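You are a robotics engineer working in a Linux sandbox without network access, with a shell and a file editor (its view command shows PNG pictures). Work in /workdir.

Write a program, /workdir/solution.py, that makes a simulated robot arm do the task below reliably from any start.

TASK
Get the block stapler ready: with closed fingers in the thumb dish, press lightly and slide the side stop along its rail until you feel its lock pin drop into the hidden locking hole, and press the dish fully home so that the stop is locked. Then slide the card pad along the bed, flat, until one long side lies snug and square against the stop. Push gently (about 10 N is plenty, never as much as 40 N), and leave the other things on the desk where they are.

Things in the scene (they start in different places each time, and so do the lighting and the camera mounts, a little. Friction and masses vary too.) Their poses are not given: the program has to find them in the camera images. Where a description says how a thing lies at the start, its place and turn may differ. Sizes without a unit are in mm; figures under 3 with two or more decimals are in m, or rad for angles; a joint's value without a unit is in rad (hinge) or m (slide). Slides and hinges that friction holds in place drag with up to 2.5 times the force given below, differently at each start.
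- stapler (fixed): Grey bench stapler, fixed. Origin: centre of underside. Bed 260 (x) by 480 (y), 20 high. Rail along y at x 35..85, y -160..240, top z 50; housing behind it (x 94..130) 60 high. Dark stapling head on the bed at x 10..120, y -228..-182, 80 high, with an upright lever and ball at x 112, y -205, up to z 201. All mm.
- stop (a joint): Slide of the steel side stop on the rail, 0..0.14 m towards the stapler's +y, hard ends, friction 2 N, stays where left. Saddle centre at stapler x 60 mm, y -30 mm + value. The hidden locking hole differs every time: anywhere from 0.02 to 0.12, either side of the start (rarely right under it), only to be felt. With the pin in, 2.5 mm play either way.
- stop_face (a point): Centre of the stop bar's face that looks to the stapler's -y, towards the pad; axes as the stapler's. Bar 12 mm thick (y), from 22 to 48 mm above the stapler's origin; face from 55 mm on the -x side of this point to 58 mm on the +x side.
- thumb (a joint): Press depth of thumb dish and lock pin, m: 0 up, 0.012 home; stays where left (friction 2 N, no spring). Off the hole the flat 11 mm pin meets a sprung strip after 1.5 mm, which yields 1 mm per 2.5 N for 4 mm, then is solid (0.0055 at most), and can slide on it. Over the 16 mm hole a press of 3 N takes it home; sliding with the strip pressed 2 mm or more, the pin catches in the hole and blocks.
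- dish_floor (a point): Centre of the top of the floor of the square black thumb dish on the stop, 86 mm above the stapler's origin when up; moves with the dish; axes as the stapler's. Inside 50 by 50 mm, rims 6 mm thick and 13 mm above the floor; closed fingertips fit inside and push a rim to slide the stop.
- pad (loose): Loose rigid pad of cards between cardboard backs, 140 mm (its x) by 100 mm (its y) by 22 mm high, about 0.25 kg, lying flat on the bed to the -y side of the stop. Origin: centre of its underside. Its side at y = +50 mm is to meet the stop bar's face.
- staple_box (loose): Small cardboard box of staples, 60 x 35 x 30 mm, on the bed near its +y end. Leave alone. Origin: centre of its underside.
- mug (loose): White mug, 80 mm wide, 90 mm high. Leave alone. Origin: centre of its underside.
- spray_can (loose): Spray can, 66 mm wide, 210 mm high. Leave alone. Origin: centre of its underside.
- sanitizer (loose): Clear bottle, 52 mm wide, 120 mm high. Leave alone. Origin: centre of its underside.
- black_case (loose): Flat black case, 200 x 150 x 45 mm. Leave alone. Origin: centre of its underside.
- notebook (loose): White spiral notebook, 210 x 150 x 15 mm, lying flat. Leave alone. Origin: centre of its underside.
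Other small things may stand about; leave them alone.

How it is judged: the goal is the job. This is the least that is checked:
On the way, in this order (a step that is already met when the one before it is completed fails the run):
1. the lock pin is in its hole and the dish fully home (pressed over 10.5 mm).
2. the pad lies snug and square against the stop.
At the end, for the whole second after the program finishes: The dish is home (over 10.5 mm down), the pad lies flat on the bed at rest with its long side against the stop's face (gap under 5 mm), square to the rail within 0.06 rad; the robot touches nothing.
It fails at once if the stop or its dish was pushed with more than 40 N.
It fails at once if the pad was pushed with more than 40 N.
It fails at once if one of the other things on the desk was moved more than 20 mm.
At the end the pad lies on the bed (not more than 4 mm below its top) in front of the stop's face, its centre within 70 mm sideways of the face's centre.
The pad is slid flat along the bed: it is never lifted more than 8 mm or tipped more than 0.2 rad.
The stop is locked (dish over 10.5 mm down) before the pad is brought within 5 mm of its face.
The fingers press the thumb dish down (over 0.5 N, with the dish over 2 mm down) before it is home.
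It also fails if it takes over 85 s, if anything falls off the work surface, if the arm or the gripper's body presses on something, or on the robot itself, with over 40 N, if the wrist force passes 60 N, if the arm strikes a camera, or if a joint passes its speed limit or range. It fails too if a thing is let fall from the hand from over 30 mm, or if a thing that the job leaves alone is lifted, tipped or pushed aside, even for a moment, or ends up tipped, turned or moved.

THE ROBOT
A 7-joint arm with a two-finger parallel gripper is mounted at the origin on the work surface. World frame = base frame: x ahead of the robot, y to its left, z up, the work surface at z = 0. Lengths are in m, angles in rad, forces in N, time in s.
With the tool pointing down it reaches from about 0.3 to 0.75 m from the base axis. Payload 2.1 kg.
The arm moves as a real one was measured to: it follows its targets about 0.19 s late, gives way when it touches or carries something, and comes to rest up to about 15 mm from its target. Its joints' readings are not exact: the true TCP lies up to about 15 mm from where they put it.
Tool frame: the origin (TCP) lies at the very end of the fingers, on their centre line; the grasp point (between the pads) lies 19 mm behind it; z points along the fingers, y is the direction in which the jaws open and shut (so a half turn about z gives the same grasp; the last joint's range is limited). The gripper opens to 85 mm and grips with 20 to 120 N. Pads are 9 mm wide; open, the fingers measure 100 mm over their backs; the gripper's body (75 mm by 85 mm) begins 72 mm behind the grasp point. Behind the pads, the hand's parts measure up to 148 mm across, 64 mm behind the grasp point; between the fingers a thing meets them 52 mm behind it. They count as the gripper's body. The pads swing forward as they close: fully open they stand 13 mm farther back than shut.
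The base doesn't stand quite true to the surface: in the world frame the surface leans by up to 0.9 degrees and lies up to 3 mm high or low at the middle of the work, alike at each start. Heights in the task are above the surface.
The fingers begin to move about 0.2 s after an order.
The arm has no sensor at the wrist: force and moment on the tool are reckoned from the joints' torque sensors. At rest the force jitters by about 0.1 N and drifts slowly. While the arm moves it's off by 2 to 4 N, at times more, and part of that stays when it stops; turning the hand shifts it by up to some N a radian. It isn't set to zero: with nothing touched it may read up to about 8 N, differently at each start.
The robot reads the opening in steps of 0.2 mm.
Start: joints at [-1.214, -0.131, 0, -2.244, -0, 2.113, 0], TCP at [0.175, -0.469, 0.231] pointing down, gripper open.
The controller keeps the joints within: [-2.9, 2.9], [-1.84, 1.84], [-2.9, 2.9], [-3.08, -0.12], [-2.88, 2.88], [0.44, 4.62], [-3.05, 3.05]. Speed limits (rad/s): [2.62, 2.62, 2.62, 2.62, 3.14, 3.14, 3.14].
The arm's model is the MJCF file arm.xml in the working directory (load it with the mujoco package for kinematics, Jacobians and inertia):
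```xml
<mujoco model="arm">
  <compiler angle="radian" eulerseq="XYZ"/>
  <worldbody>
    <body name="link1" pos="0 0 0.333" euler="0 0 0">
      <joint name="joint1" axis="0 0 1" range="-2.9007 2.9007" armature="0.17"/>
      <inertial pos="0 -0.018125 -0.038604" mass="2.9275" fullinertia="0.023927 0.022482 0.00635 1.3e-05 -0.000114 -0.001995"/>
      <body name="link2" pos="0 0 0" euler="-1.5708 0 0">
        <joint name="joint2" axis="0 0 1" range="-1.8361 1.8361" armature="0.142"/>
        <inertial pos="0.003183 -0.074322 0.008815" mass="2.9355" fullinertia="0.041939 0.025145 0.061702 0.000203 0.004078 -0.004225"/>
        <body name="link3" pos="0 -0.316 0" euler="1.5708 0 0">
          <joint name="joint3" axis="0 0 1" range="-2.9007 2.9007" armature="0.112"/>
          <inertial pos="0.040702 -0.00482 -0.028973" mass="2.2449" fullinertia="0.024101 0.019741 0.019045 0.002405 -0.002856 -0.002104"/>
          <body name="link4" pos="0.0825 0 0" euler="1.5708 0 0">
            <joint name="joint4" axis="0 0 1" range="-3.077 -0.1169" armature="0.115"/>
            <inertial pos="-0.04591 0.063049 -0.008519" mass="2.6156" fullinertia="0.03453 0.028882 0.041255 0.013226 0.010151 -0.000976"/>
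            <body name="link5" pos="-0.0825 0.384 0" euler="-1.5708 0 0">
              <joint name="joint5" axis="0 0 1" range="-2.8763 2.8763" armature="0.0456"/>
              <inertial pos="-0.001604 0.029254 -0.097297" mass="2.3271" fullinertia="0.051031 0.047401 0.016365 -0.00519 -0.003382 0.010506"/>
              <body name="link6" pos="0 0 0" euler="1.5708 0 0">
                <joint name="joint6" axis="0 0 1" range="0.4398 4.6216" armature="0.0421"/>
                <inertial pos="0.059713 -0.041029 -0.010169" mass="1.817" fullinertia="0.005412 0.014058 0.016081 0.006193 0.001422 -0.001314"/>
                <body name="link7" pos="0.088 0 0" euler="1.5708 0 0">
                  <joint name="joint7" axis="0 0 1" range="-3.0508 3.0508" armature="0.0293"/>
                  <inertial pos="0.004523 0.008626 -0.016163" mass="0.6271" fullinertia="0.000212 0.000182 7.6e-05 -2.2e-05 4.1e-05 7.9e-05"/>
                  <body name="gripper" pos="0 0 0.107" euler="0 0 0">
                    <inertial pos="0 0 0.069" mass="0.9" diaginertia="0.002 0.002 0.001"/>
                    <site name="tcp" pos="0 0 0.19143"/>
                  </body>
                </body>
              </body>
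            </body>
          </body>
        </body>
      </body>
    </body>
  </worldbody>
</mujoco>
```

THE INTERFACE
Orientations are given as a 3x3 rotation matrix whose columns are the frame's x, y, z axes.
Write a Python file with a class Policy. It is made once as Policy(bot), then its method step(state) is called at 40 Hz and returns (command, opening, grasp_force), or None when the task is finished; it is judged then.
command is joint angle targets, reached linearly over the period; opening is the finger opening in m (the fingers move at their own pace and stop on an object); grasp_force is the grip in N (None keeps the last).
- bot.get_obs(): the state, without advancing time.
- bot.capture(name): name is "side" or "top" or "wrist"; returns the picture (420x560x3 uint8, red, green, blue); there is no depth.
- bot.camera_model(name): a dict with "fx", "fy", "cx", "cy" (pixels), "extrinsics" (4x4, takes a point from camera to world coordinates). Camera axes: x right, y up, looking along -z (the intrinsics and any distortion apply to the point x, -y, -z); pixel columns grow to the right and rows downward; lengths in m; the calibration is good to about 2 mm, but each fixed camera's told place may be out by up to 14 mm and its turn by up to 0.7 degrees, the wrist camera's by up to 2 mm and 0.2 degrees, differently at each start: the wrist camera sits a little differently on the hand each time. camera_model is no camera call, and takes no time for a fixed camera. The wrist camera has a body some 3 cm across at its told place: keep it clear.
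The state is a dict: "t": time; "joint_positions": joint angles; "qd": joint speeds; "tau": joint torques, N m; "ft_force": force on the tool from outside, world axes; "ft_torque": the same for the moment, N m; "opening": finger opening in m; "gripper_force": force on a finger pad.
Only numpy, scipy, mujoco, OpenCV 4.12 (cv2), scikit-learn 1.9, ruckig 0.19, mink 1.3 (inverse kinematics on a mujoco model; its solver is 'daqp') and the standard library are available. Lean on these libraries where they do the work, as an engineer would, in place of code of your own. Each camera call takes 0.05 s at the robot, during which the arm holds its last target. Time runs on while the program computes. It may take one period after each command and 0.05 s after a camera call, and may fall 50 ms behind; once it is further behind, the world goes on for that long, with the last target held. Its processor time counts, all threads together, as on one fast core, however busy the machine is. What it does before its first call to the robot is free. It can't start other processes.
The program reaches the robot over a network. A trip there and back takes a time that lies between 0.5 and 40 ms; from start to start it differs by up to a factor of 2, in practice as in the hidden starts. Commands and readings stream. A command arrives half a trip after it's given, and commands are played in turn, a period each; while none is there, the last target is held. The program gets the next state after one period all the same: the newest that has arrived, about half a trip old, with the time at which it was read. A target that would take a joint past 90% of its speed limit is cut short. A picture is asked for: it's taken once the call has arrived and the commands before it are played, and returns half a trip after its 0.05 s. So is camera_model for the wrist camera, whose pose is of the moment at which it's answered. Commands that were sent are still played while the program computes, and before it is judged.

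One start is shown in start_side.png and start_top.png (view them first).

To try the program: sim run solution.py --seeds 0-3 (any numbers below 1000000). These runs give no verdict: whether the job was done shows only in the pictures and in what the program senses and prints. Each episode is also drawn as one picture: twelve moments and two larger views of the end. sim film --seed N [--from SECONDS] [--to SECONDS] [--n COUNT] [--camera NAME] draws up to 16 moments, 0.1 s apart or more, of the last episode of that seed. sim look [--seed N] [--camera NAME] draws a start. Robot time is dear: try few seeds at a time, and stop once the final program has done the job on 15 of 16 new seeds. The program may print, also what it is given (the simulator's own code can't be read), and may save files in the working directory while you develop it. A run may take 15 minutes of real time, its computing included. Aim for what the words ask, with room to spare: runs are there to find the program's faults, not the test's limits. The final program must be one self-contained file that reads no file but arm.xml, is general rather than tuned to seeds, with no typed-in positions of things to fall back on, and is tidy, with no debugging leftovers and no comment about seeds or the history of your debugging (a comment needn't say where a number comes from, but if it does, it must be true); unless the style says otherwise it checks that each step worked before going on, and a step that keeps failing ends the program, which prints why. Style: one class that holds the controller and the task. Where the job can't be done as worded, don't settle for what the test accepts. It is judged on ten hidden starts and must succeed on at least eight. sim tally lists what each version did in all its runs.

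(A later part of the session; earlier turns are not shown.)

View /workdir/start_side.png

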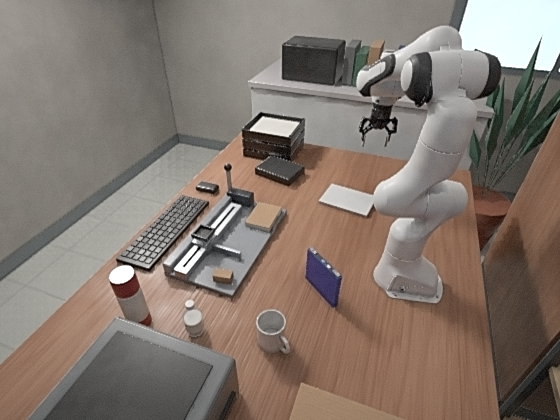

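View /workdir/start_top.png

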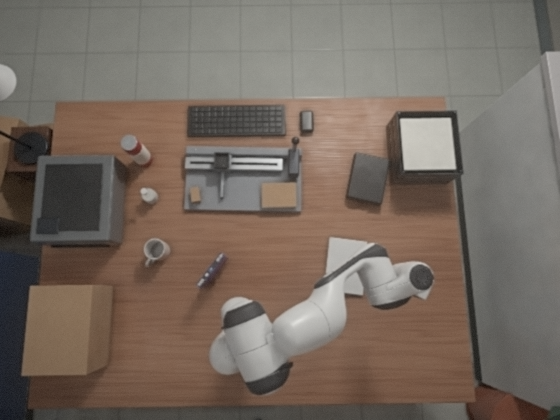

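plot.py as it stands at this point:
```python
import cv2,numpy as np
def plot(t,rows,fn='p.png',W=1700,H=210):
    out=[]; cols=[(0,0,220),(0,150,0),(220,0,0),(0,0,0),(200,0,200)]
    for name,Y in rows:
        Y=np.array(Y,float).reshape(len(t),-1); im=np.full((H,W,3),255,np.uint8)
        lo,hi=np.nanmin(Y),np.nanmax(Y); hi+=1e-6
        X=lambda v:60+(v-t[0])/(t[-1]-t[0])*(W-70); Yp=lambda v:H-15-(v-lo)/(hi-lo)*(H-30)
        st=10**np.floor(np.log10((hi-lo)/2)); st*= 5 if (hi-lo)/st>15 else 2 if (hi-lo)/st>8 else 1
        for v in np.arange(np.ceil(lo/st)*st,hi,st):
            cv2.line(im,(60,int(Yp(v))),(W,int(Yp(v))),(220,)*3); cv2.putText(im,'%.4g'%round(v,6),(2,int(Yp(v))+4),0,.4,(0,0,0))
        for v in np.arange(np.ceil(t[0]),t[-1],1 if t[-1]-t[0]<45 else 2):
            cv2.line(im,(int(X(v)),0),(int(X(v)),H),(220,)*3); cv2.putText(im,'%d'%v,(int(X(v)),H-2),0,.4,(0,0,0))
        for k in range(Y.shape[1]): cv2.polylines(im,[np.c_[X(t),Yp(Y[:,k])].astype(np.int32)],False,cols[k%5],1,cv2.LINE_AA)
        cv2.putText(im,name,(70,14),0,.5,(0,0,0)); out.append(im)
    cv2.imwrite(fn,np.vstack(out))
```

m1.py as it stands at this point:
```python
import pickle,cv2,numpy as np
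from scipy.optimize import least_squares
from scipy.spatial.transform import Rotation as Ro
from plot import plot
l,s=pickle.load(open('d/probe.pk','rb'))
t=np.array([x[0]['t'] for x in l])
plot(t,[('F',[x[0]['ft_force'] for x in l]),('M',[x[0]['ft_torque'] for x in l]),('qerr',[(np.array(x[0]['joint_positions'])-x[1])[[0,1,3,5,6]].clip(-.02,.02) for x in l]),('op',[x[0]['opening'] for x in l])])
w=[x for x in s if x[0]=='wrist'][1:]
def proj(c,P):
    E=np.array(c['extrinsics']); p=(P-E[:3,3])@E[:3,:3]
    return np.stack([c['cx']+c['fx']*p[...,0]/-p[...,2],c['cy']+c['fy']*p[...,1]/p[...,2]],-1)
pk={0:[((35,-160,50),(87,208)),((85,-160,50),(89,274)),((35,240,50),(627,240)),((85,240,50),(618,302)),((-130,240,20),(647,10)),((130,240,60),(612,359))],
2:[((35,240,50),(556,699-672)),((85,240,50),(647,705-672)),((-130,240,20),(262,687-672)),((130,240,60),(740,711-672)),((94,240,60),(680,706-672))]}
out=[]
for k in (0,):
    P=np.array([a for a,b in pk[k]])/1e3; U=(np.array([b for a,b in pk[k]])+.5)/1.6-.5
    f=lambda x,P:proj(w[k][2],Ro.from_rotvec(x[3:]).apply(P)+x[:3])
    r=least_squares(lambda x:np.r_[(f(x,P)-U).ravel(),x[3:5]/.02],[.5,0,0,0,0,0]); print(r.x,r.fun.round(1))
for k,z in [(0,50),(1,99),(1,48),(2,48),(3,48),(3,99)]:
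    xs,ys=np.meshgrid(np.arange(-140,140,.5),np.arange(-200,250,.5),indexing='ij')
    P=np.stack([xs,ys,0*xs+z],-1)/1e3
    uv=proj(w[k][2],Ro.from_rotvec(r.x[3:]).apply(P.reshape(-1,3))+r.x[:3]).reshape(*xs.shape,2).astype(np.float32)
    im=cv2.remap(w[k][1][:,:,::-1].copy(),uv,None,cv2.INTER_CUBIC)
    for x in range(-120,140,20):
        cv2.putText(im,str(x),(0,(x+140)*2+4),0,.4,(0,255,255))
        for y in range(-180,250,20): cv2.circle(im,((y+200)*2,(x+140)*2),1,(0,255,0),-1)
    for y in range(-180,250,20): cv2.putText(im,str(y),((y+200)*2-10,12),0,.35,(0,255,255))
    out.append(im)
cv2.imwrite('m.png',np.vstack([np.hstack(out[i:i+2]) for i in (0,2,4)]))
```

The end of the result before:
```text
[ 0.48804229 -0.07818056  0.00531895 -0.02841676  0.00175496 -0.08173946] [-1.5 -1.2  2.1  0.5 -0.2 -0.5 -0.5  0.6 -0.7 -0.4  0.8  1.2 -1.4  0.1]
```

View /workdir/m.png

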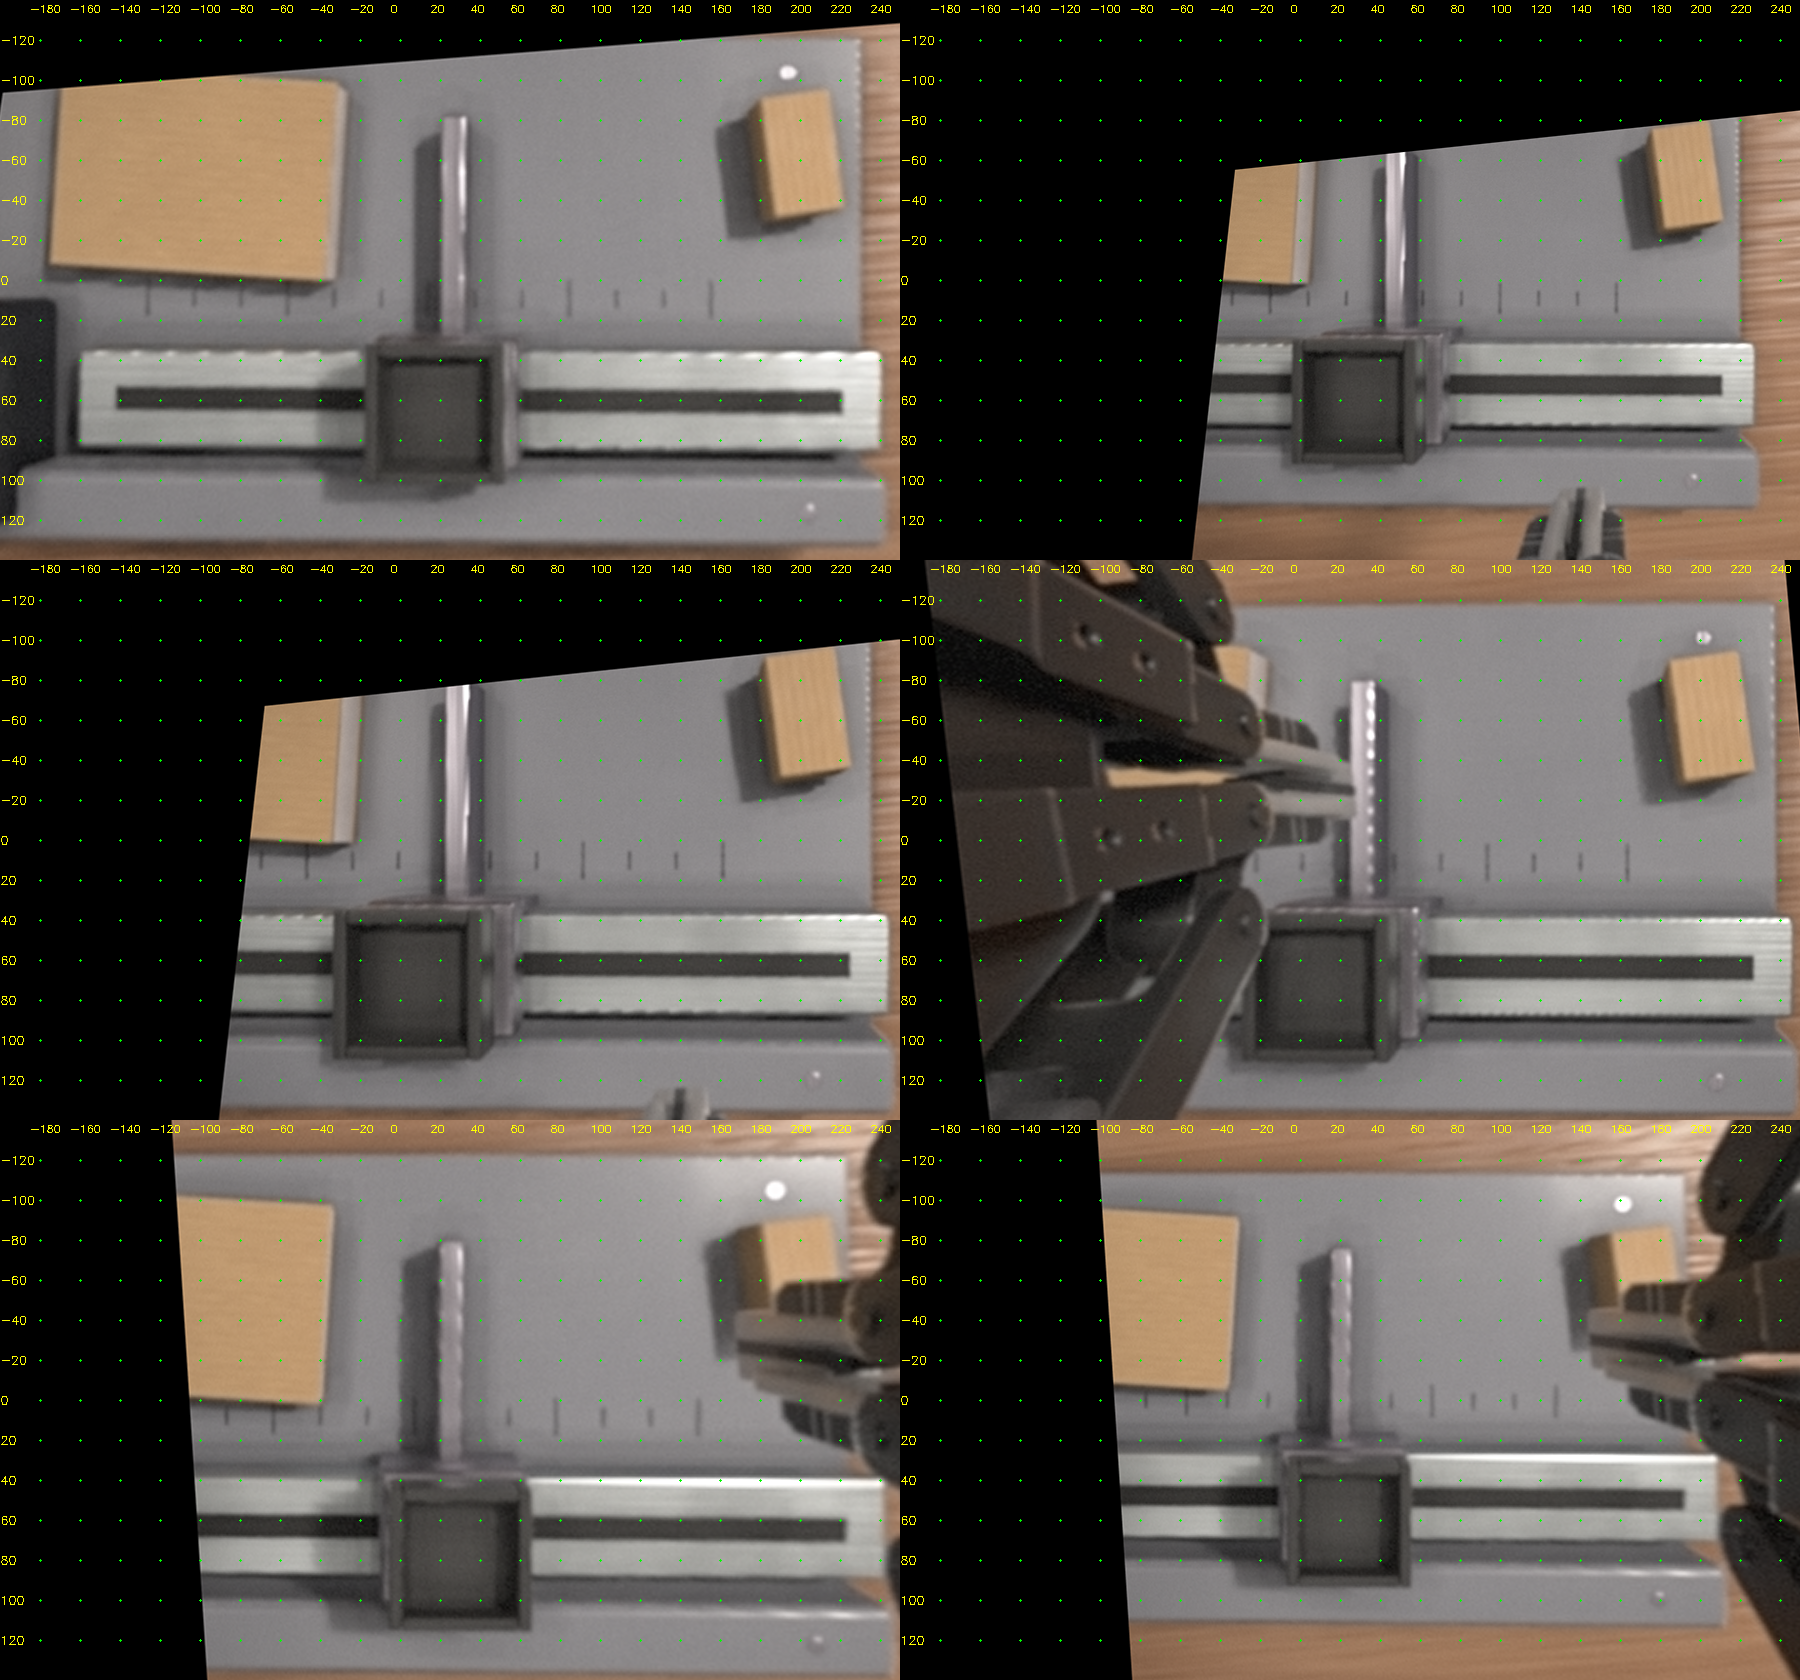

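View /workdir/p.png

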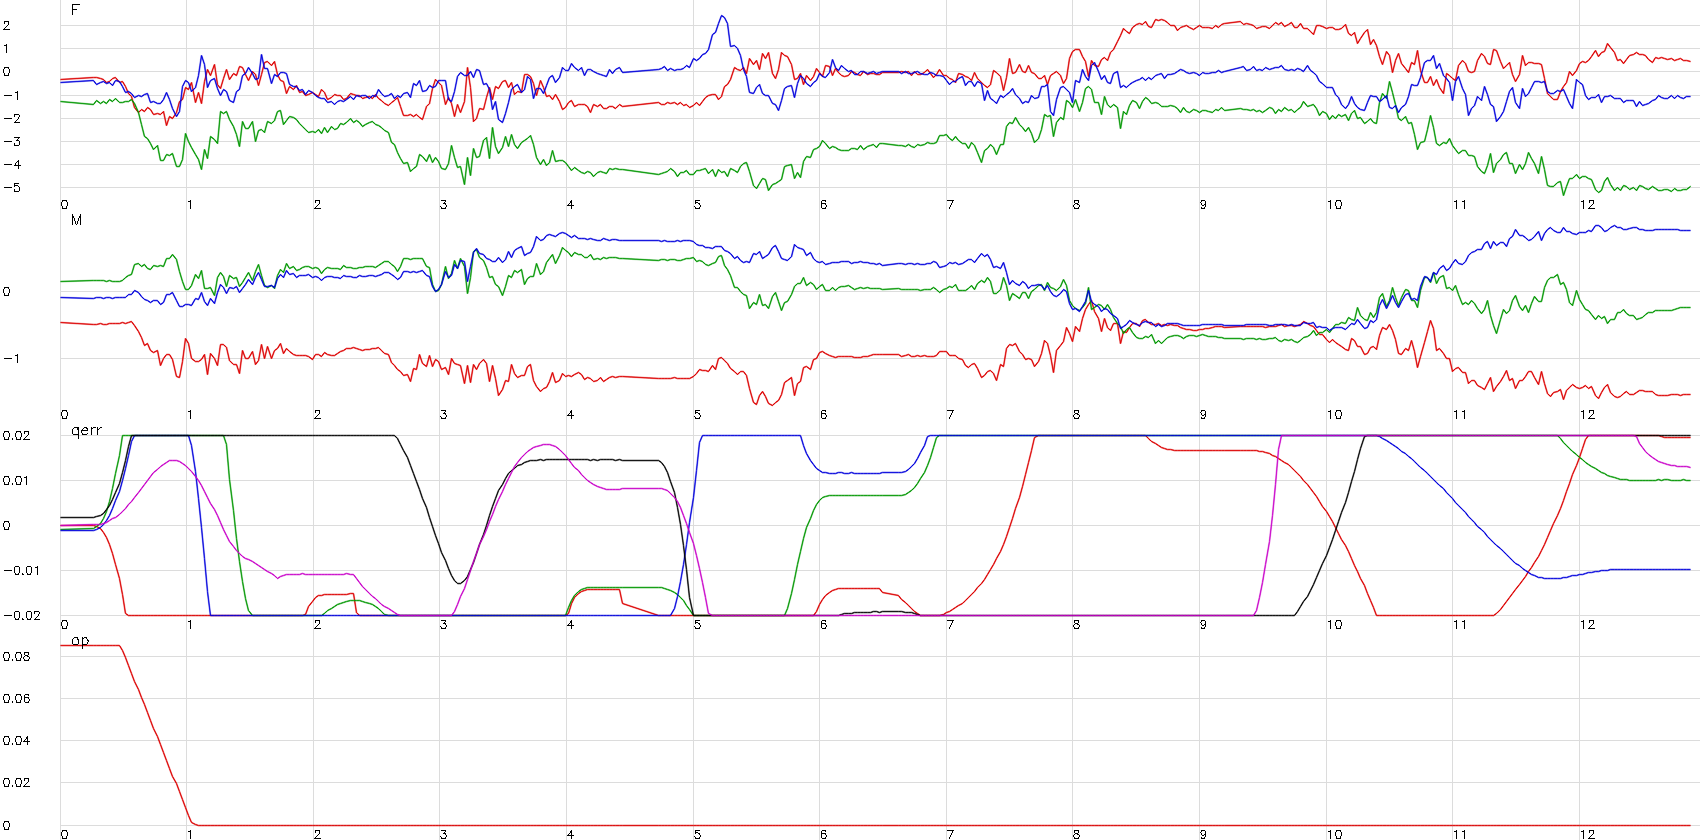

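```bash
cd /workdir; cat > head.py <<'E'
"""Lock the stapler's side stop by feel, then slide the card pad square against it.

The stapler is found roughly in the top picture and then exactly in wrist pictures, so its
frame takes up the error of the joint readings. All hand poses are (x, y, z, yaw) in that frame,
with the tool pointing down; at yaw 0 the jaws open along the rail. Units: m, rad, N, s.
"""
from collections import deque

import cv2
import mink
import mujoco
import numpy as np
import ruckig
from scipy.ndimage import map_coordinates
from scipy.optimize import least_squares
from scipy.spatial.transform import Rotation

DT = 1 / 40
LAG_STEPS = 8                       # how late the arm follows its targets
TOOL_DOWN = np.diag([1.0, -1.0, -1.0])

# Shapes, in the stapler's frame.
BED_X, BED_Y, BED_Z = 0.130, 0.240, 0.020
RAIL_Z, HOUSING_Z = 0.050, 0.060
DISH_X, DISH_HALF, DISH_FLOOR_Z, DISH_RIM_Z = 0.060, 0.031, 0.086, 0.099
HOLE_MIN_Y, HOLE_MAX_Y = -0.010, 0.090      # the dish's centre when it is over the hole
BAR_HALF = 0.006
PAD_HALF = np.array([0.070, 0.050])
PAD_TOP_Z = 0.042

# Picture channels, and the stapler's edges: two ends, a channel, the way that channel rises.
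BRIGHT, WARM = 0, 1
STAPLER_EDGES = [
    ((-BED_X, -BED_Y, BED_Z), (-BED_X, BED_Y, BED_Z), WARM, (-1, 0)),
    ((-BED_X, BED_Y, BED_Z), (0.020, BED_Y, BED_Z), WARM, (0, 1)),
    ((-BED_X, -BED_Y, BED_Z), (0.0, -BED_Y, BED_Z), WARM, (0, -1)),
    ((BED_X, -0.160, HOUSING_Z), (BED_X, BED_Y, HOUSING_Z), WARM, (1, 0)),
    ((0.035, BED_Y, RAIL_Z), (0.085, BED_Y, RAIL_Z), WARM, (0, 1)),
    ((0.035, -0.160, RAIL_Z), (0.085, -0.160, RAIL_Z), BRIGHT, (0, 1)),
    ((0.035, -0.160, RAIL_Z), (0.035, BED_Y, RAIL_Z), BRIGHT, (1, 0)),
    ((0.085, -0.160, RAIL_Z), (0.085, BED_Y, RAIL_Z), BRIGHT, (-1, 0)),
    ((0.0545, -0.140, RAIL_Z), (0.0545, 0.220, RAIL_Z), BRIGHT, (-1, 0)),
    ((0.0655, -0.140, RAIL_Z), (0.0655, 0.220, RAIL_Z), BRIGHT, (1, 0)),
]
PAD_EDGES = [
    ((-0.070, -0.050, 0), (0.070, -0.050, 0), WARM, (0, 1)),
    ((-0.070, 0.050, 0), (0.070, 0.050, 0), WARM, (0, -1)),
    ((-0.070, -0.050, 0), (-0.070, 0.050, 0), WARM, (1, 0)),
    ((0.070, -0.050, 0), (0.070, 0.050, 0), WARM, (-1, 0)),
]
FINGER_ROW = 245                    # the wrist picture shows the hand below this row
E
cat > vis.py <<'E'
    # ------------------------------------------------------------------ vision

    @staticmethod
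    def rigid(position, rotation):
        """4x4 transform from a position and a rotation vector."""
        matrix = np.eye(4)
        matrix[:3, :3] = Rotation.from_rotvec(rotation).as_matrix()
        matrix[:3, 3] = position
        return matrix

    def take_picture(self, name):
        """Keep a camera's model and its picture as brightness and red-over-blue channels."""
        rgb = self.bot.capture(name).astype(np.float32) + 8
        self.camera = self.bot.camera_model(name)
        rgb = cv2.GaussianBlur(rgb, (0, 0), 0.7)
        self.channels = np.stack([np.log(rgb.mean(2)), np.log(rgb[..., 0] / rgb[..., 2])])

    def project(self, frame, points):
        """Pixels (column, row) of points given in a frame."""
        c = self.camera
        to_camera = np.linalg.solve(c["extrinsics"], frame)
        p = points @ to_camera[:3, :3].T + to_camera[:3, 3]
        return np.stack([c["cx"] - c["fx"] * p[..., 0] / p[..., 2],
                         c["cy"] + c["fy"] * p[..., 1] / p[..., 2]], -1)

    def sample(self, channel, pixels):
        """A channel's values at pixels; NaN outside the picture."""
        index = [np.broadcast_to(channel, pixels.shape[:-1]), pixels[..., 1], pixels[..., 0]]
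        return map_coordinates(self.channels, index, order=1, cval=np.nan)

    def plan_view(self, channel, frame, xs, ys, z):
        """A channel as seen on the plane z of a frame: rows are xs, columns are ys."""
        x, y = np.meshgrid(xs, ys, indexing="ij")
        return self.sample(channel, self.project(frame, np.dstack([x, y, np.full_like(x, z)])))

    @staticmethod
    def match_shape(view, xs, ys, shape, reach, yaws):
        """Best (x, y, yaw) and score of the pattern shape(x, y) in a plan view."""
        step = xs[1] - xs[0]
        half = int(reach / step)
        x, y = np.mgrid[-half:half + 1, -half:half + 1] * step
        view = np.pad(np.nan_to_num(view), half).astype(np.float32)
        best = (None, -np.inf)
        for yaw in yaws:
            cos, sin = np.cos(yaw), np.sin(yaw)
            pattern = shape(cos * x + sin * y, cos * y - sin * x).astype(np.float32)
            pattern /= np.abs(pattern).sum()
            _, score, _, (col, row) = cv2.minMaxLoc(cv2.matchTemplate(view, pattern, cv2.TM_CCORR))
            if score > best[1]:
                best = (np.array([xs[row], ys[col], yaw]), score)
        return best

    @staticmethod
    def outline(half_x, half_y, inner, outer):
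        """Pattern of a rectangle: +1 in a band inside its outline, -1 in a band outside."""
        def shape(x, y):
            out = np.maximum(np.abs(x) - half_x, np.abs(y) - half_y)
            return np.where((out > -inner) & (out < outer), -np.sign(out), 0)
        return shape

    def fit_edges(self, edges, frame_of, spread, searches):
        """Fit the parameters of frame_of (prior: zero +- spread) so that edges meet the picture's.

        Returns the parameters and the share of edge points that agree with the picture."""
        points, rises, channel = [], [], []
        for start, end, edge_channel, rise in edges:
            count = int(np.linalg.norm(np.subtract(end, start)) / 0.007)
            points.extend(np.linspace(start, end, count + 2)[1:-1])
            rises.extend([(*rise, 0)] * count)
            channel.extend([edge_channel] * count)
        points, rises, channel = np.array(points), np.array(rises), np.array(channel)
        params = np.zeros(len(spread))
        for search in searches:
            frame = frame_of(params)
            pixels = self.project(frame, points)
            along = self.project(frame, points + 1e-3 * np.cross(rises, (0, 0, -1))) - pixels
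            normal = along[:, ::-1] * (1, -1) / np.linalg.norm(along, axis=1, keepdims=True)
            ahead = self.project(frame, points + 1e-3 * rises) - pixels
            normal *= np.sign((normal * ahead).sum(1, keepdims=True))
            shifts = np.arange(-search, search + 0.1, 0.25)
            probes = pixels[:, None] + shifts[:, None] * normal[:, None]
            slope = np.nan_to_num(self.sample(channel[:, None], probes + normal[:, None])
                                  - self.sample(channel[:, None], probes - normal[:, None]))
            found = pixels + shifts[slope.argmax(1), None] * normal
            seen = slope.max(1) > 0.05

            def misfit(trial):
                error = ((self.project(frame_of(trial), points) - found) * normal).sum(1)
                return np.r_[error[seen], 0.5 * trial / spread]

            fit = least_squares(misfit, params, loss="cauchy", f_scale=search / 4, x_scale=spread)
            params = fit.x
        return params, np.sum(np.abs(fit.fun[:seen.sum()]) < 1.2) / len(points)

    def match_bed(self, frame, xs, ys, yaws):
        """Frame of the grey bed on the brown desk, searched for on a grid in a frame."""
        warmth = self.plan_view(WARM, frame, xs, ys, BED_Z + 0.010)
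        grey = np.clip((0.25 - warmth) / 0.1, -1, 1)
        shape = self.outline(BED_X, BED_Y, 0.030, 0.020)
        (x, y, yaw), score = self.match_shape(grey, xs, ys, shape, 0.300, yaws)
        return frame @ self.rigid((x, y, 0), (0, 0, yaw)), score

    def fit_stapler(self):
        """Correct the stapler's frame from the wrist picture; True if the fit is good."""
        rough, _ = self.match_bed(self.frame, np.arange(-0.22, 0.22, 0.003),
                                  np.arange(-0.33, 0.33, 0.003), np.arange(-0.06, 0.07, 0.02))

        def frame_of(params):
            return rough @ self.rigid(params[:3], params[3:])

        spread = np.array([0.01, 0.01, 0.01, 0.015, 0.015, 0.03])
        params, share = self.fit_edges(STAPLER_EDGES, frame_of, spread, (9, 5, 3, 2))
        self.dbg = share, params
        if share > 0.4:
            self.frame = frame_of(params)
        return share > 0.4

    def find_dish(self):
        """The y of the dish's centre: the dark square on the bright rail."""
        xs = DISH_X + np.r_[-0.021:-0.008:0.002, 0.009:0.022:0.002]
        ys = np.arange(-0.090, 0.170, 0.0005)
        lane = self.plan_view(BRIGHT, self.frame, xs, ys, DISH_RIM_Z - 0.004).mean(0)
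        lane = np.minimum(lane, np.nanpercentile(lane, 10) + 0.6)
        pattern = self.outline(np.inf, DISH_HALF, 0.030, 0.012)(0, np.arange(-90, 91) * 0.0005)
        score = np.correlate(np.nan_to_num(np.nanmax(lane) - lane), pattern, "same")
        return ys[score.argmax()]

    def find_pad(self):
        """The pad's (x, y, yaw), yaw within a quarter turn of square; None if it isn't seen."""
        xs, ys = np.arange(-0.200, 0.060, 0.003), np.arange(-0.280, 0.130, 0.003)
        warmth = self.plan_view(WARM, self.frame, xs, ys, PAD_TOP_Z)
        on_bed = (xs[:, None] > -BED_X + 0.008) & (ys > -BED_Y + 0.016)
        tan = np.clip((warmth - 0.25) / 0.1, -1, 1) * on_bed
        rough, score = self.match_shape(tan, xs, ys, self.outline(*PAD_HALF, 0.050, 0.015), 0.110,
                                        np.arange(-np.pi / 2, np.pi / 2, 0.06))

        def frame_of(params):
            x, y, yaw = rough + params
            return self.frame @ self.rigid((x, y, PAD_TOP_Z), (0, 0, yaw))

        params, share = self.fit_edges(PAD_EDGES, frame_of, np.array([0.01, 0.01, 0.1]), (6, 3, 2))
        self.dbg2 = score, share
        pad = rough + params
        pad[2] = (pad[2] + np.pi / 2) % np.pi - np.pi / 2
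        return pad if score > 0.6 and share > 0.45 else None
E
cat > tv.py <<'E'
import pickle,time
exec(open('head.py').read()+'class P:\n'+open('vis.py').read())
np.set_printoptions(precision=4,suppress=True,linewidth=170)
def overlay(p,im,dish,pad,k=1.6):
    im=cv2.resize(im[:,:,::-1],None,fx=k,fy=k,interpolation=cv2.INTER_CUBIC)
    def dots(F,a,b,c):
        for u in p.project(F,np.linspace(a,b,int(np.linalg.norm(np.subtract(a,b))/.008)+2)): cv2.circle(im,tuple(np.round((u+.5)*k-.5).astype(int)),1,c,-1)
    for a,b,_,_ in STAPLER_EDGES: dots(p.frame,a,b,(0,255,0))
    if dish is not None:
        for s in(-1,1): dots(p.frame,(.029,dish+s*.031,.099),(.091,dish+s*.031,.099),(0,255,255)); dots(p.frame,(-.08,dish+s*.006,.048),(.025,dish+s*.006,.048),(0,0,255))
    if pad is not None:
        for a,b,_,_ in PAD_EDGES: dots(p.frame@p.rigid((pad[0],pad[1],.042),(0,0,pad[2])),a,b,(255,0,0))
    return im
class B:
    def capture(s,n): return s.x[1]
    def camera_model(s,n): return s.x[2]
if __name__=='__main__':
    l,s=pickle.load(open('d/probe.pk','rb')); p=P(); p.bot=B(); p.bot.x=s[0]; p.take_picture('top'); t=time.time()
    F,sc=p.match_bed(np.eye(4),np.arange(.15,.9,.005),np.arange(-.6,.6,.005),np.arange(-.7,.7,.035)); print(F,sc,time.time()-t)
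    out=[]
    for x in [x for x in s if x[0]=='wrist'][1:]:
        p.frame=F;p.bot.x=x;t=time.time();p.take_picture('wrist');ok=p.fit_stapler();d=p.find_dish();pad=p.find_pad()
        print(ok,p.dbg,p.frame[:3,3],d,pad,p.dbg2,time.time()-t, 'warm pct',np.percentile(p.channels[1][:240],[10,30,50,70,90]))
        out.append(overlay(p,x[1],d,pad))
    cv2.imwrite('m.png',np.vstack([np.hstack(out[:2]),np.hstack(out[2:])]))
E
python tv.py; python -c "
import cv2,numpy as np
o=[]
for i in list(range(1,7))+list(range(8,38)):
    a=cv2.imread(f'pics/look_{i}.png').astype(float)+8; w=np.log(a[...,2]/a[...,0]); o.append(((w[100:270,130:370]+.1)/.7*255).clip(0,255))
cv2.imwrite('p.png',cv2.applyColorMap(np.vstack([np.hstack(o[i*6:i*6+6]) for i in range(6)]).astype(np.uint8),cv2.COLORMAP_JET))"
```

View /workdir/m.png

View /workdir/p.png

```text
[[ 0.9945  0.1048  0.      0.485 ]
 [-0.1048  0.9945  0.     -0.07  ]
 [ 0.      0.      1.      0.    ]
 [ 0.      0.      0.      1.    ]] 0.726768434047699 0.039925575256347656
True (np.float64(0.6751269035532995), array([-0.011 , -0.001 ,  0.0045, -0.0185,  0.0177, -0.0002])) [ 0.4872 -0.0775  0.0045] 0.022500000000000103 [-0.0511 -0.1078  1.5122] (0.8209999799728394, np.float64(0.5)) 0.07530927658081055 warm pct [0.0088 0.0183 0.1044 0.4204 0.5053]
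True (np.float64(0.5152284263959391), array([-0.0132, -0.0041, -0.0033, -0.0087, -0.0082, -0.0152])) [ 0.4917 -0.0724 -0.0033] 0.014500000000000096 None (0.23236072063446045, np.float64(0.25)) 0.07527041435241699 warm pct [0.0079 0.016  0.0515 0.3549 0.4824]
True (np.float64(0.5786802030456852), array([-0.0024, -0.0018,  0.0024, -0.0111,  0.039 ,  0.0245])) [ 0.4904 -0.0724  0.0024] -0.05949999999999997 None (0.11112180352210999, np.float64(0.29411764705882354)) 0.07332134246826172 warm pct [0.008  0.0188 0.4183 0.5091 0.541 ]
True (np.float64(0.5634517766497462), array([-0.0017,  0.0019,  0.0018, -0.0205,  0.0507, -0.0015])) [0.4975 0.018  0.0018] 0.1450000000000002 None (0.4865584373474121, np.float64(0.4852941176470588)) 0.07474637031555176 warm pct [0.0113 0.0405 0.4967 0.5227 0.5513]
```

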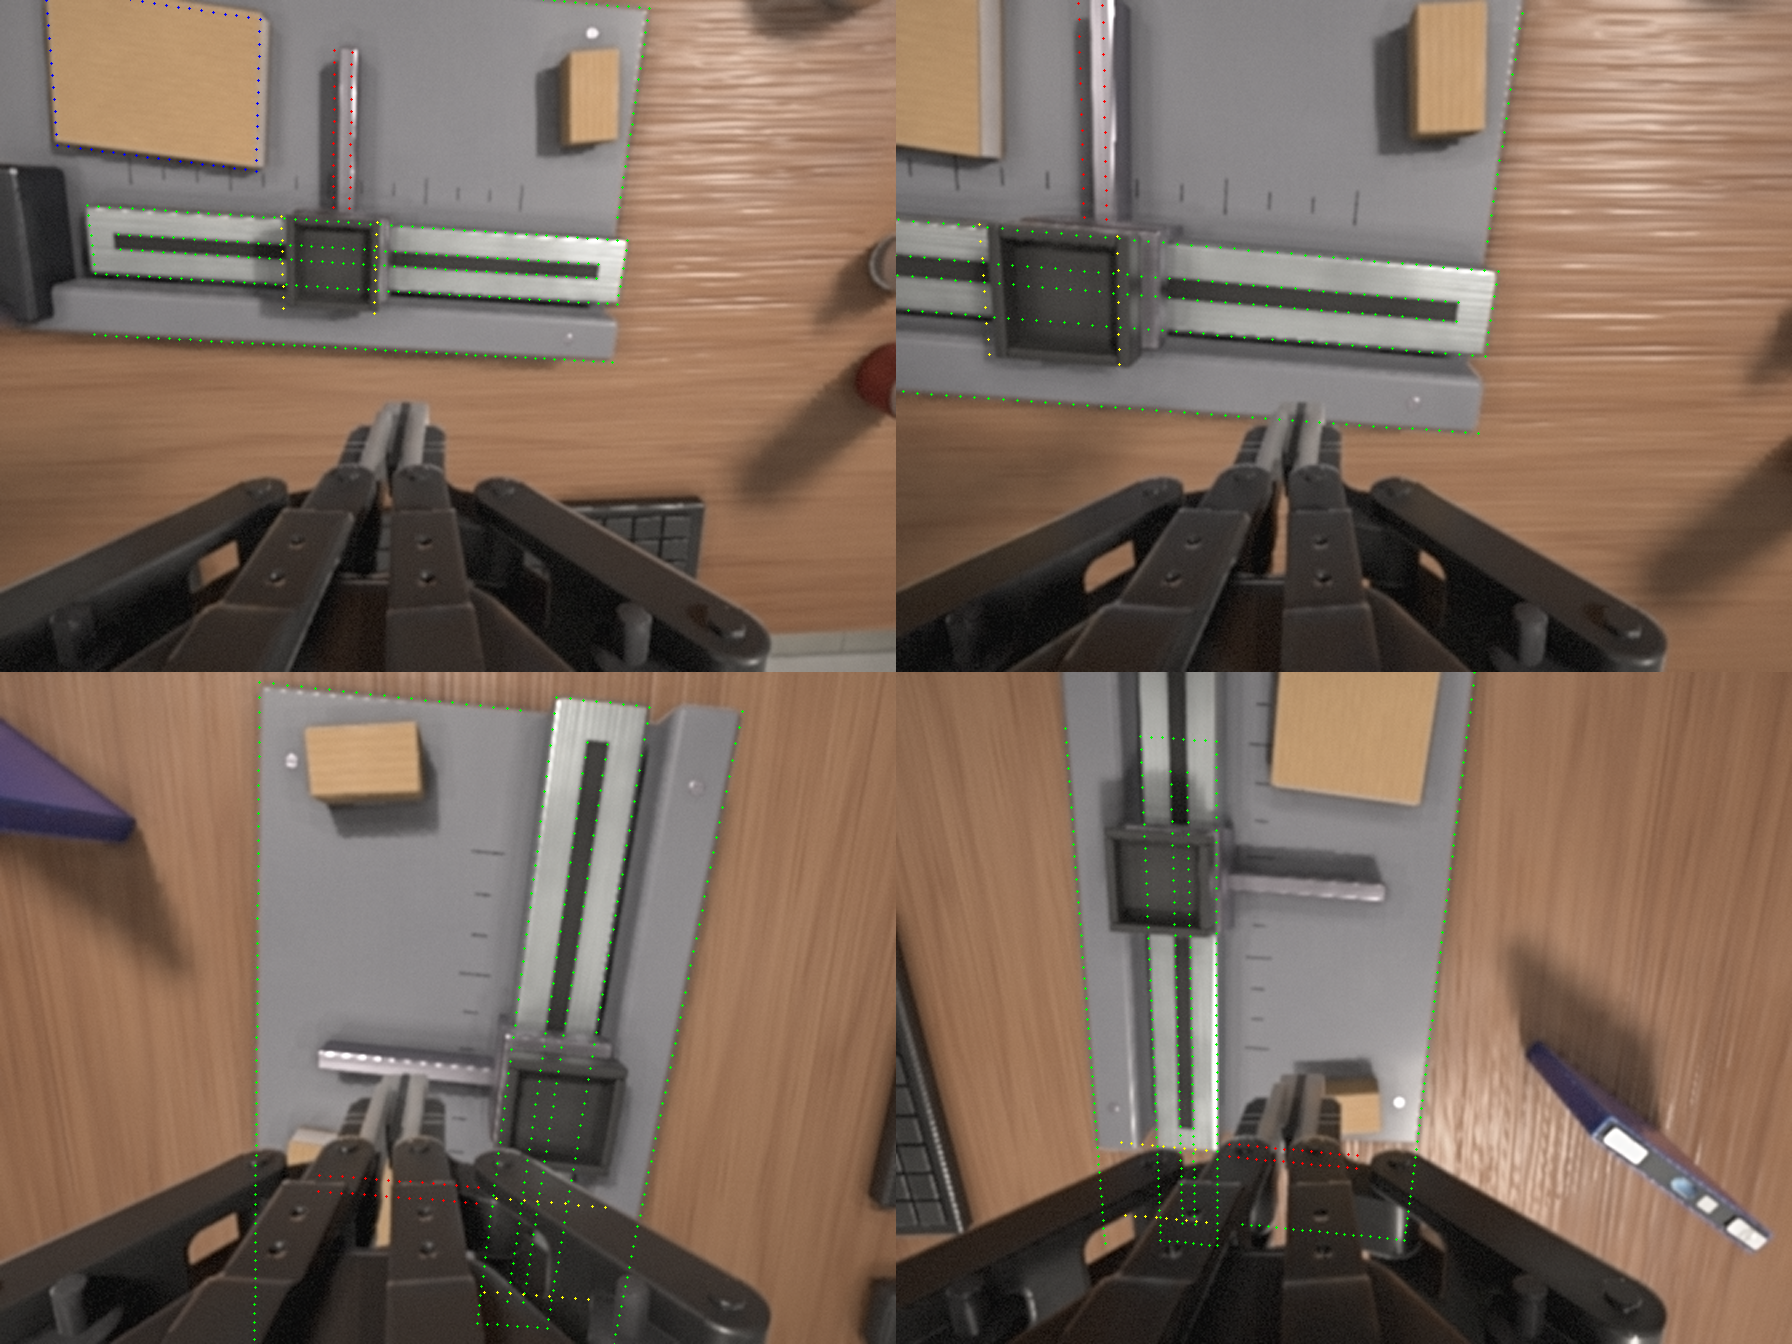

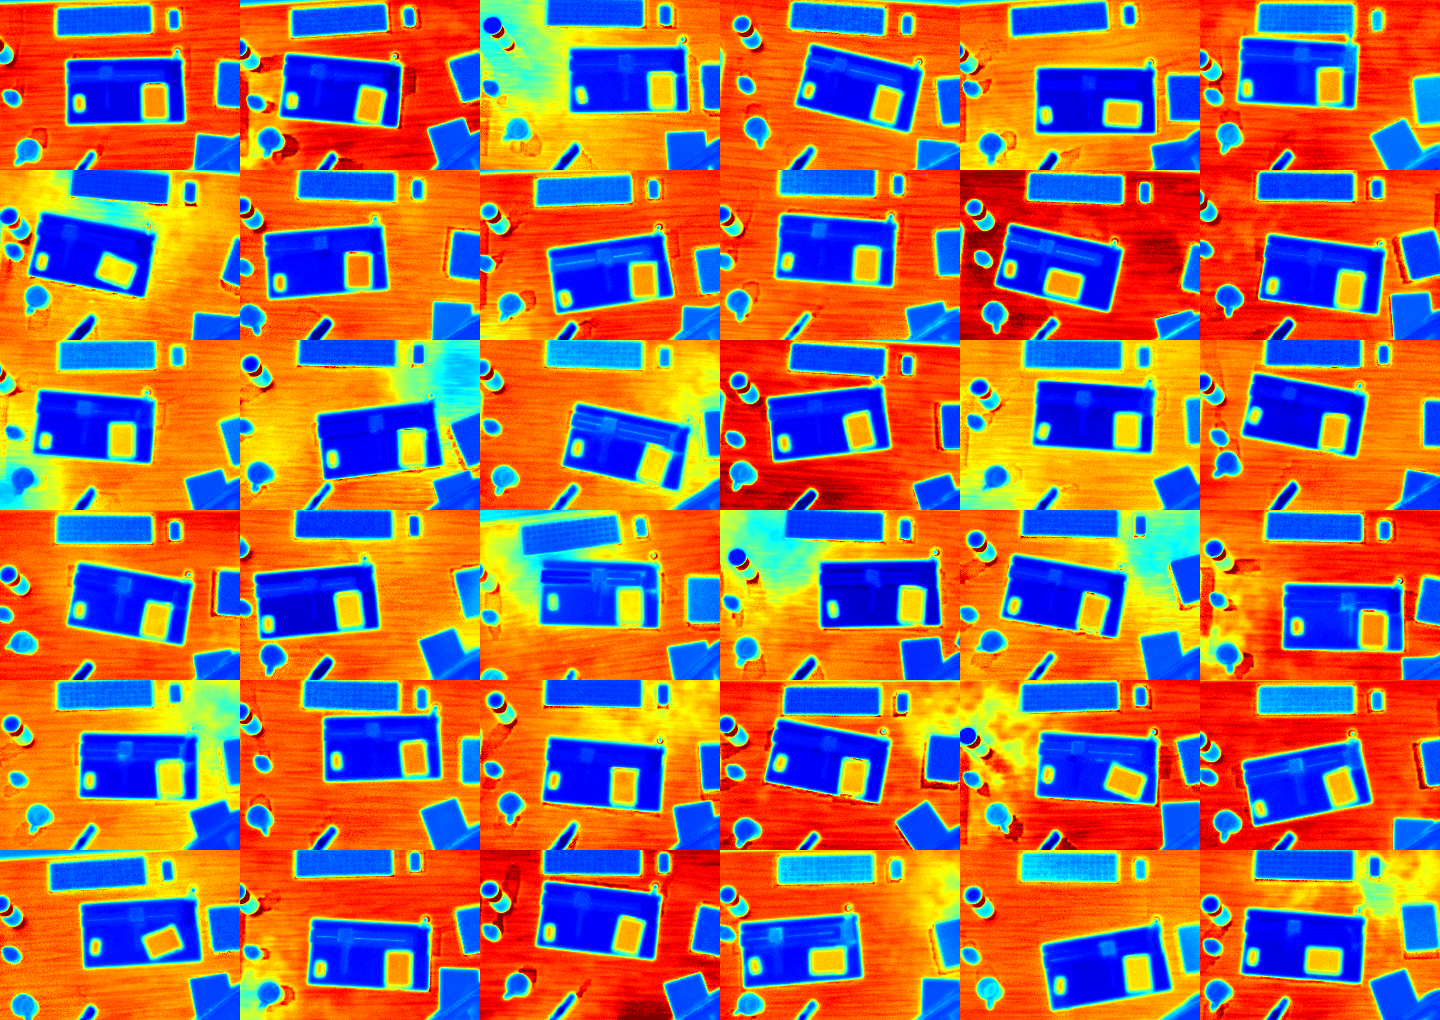

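```bash
cd /workdir; cat > t2.py <<'E'
from tv import *
from plot import plot
l,s=pickle.load(open('d/probe.pk','rb')); p=P(); p.bot=B(); p.bot.x=s[0]; p.take_picture('top')
F,sc=p.match_bed(np.eye(4),np.arange(.15,.9,.005),np.arange(-.6,.6,.005),np.arange(-.7,.7,.035))
rows=[];ims=[]
ys=np.arange(-.04,.1,.0005)
for x in [x for x in s if x[0]=='wrist'][1:3]:
    p.frame=F;p.bot.x=x;p.take_picture('wrist');p.fit_stapler(); print(np.linalg.solve(p.frame,x[2]['extrinsics'])[:3,3],p.find_dish())
    rows.append(('dish',p.plan_view(0,p.frame,DISH_X + np.r_[-0.021:-0.008:0.002, 0.009:0.022:0.002],ys,.099).mean(0)))
    rows.append(('bar',p.plan_view(0,p.frame,np.r_[-.06:.01:.003],ys,.048).mean(0)))
plot(ys*200,rows)
E
python t2.py
```

View /workdir/p.png

```text
[-0.0043  0.0864  0.4665] 0.022500000000000103
[0.0038 0.1426 0.3576] 0.014500000000000096
```

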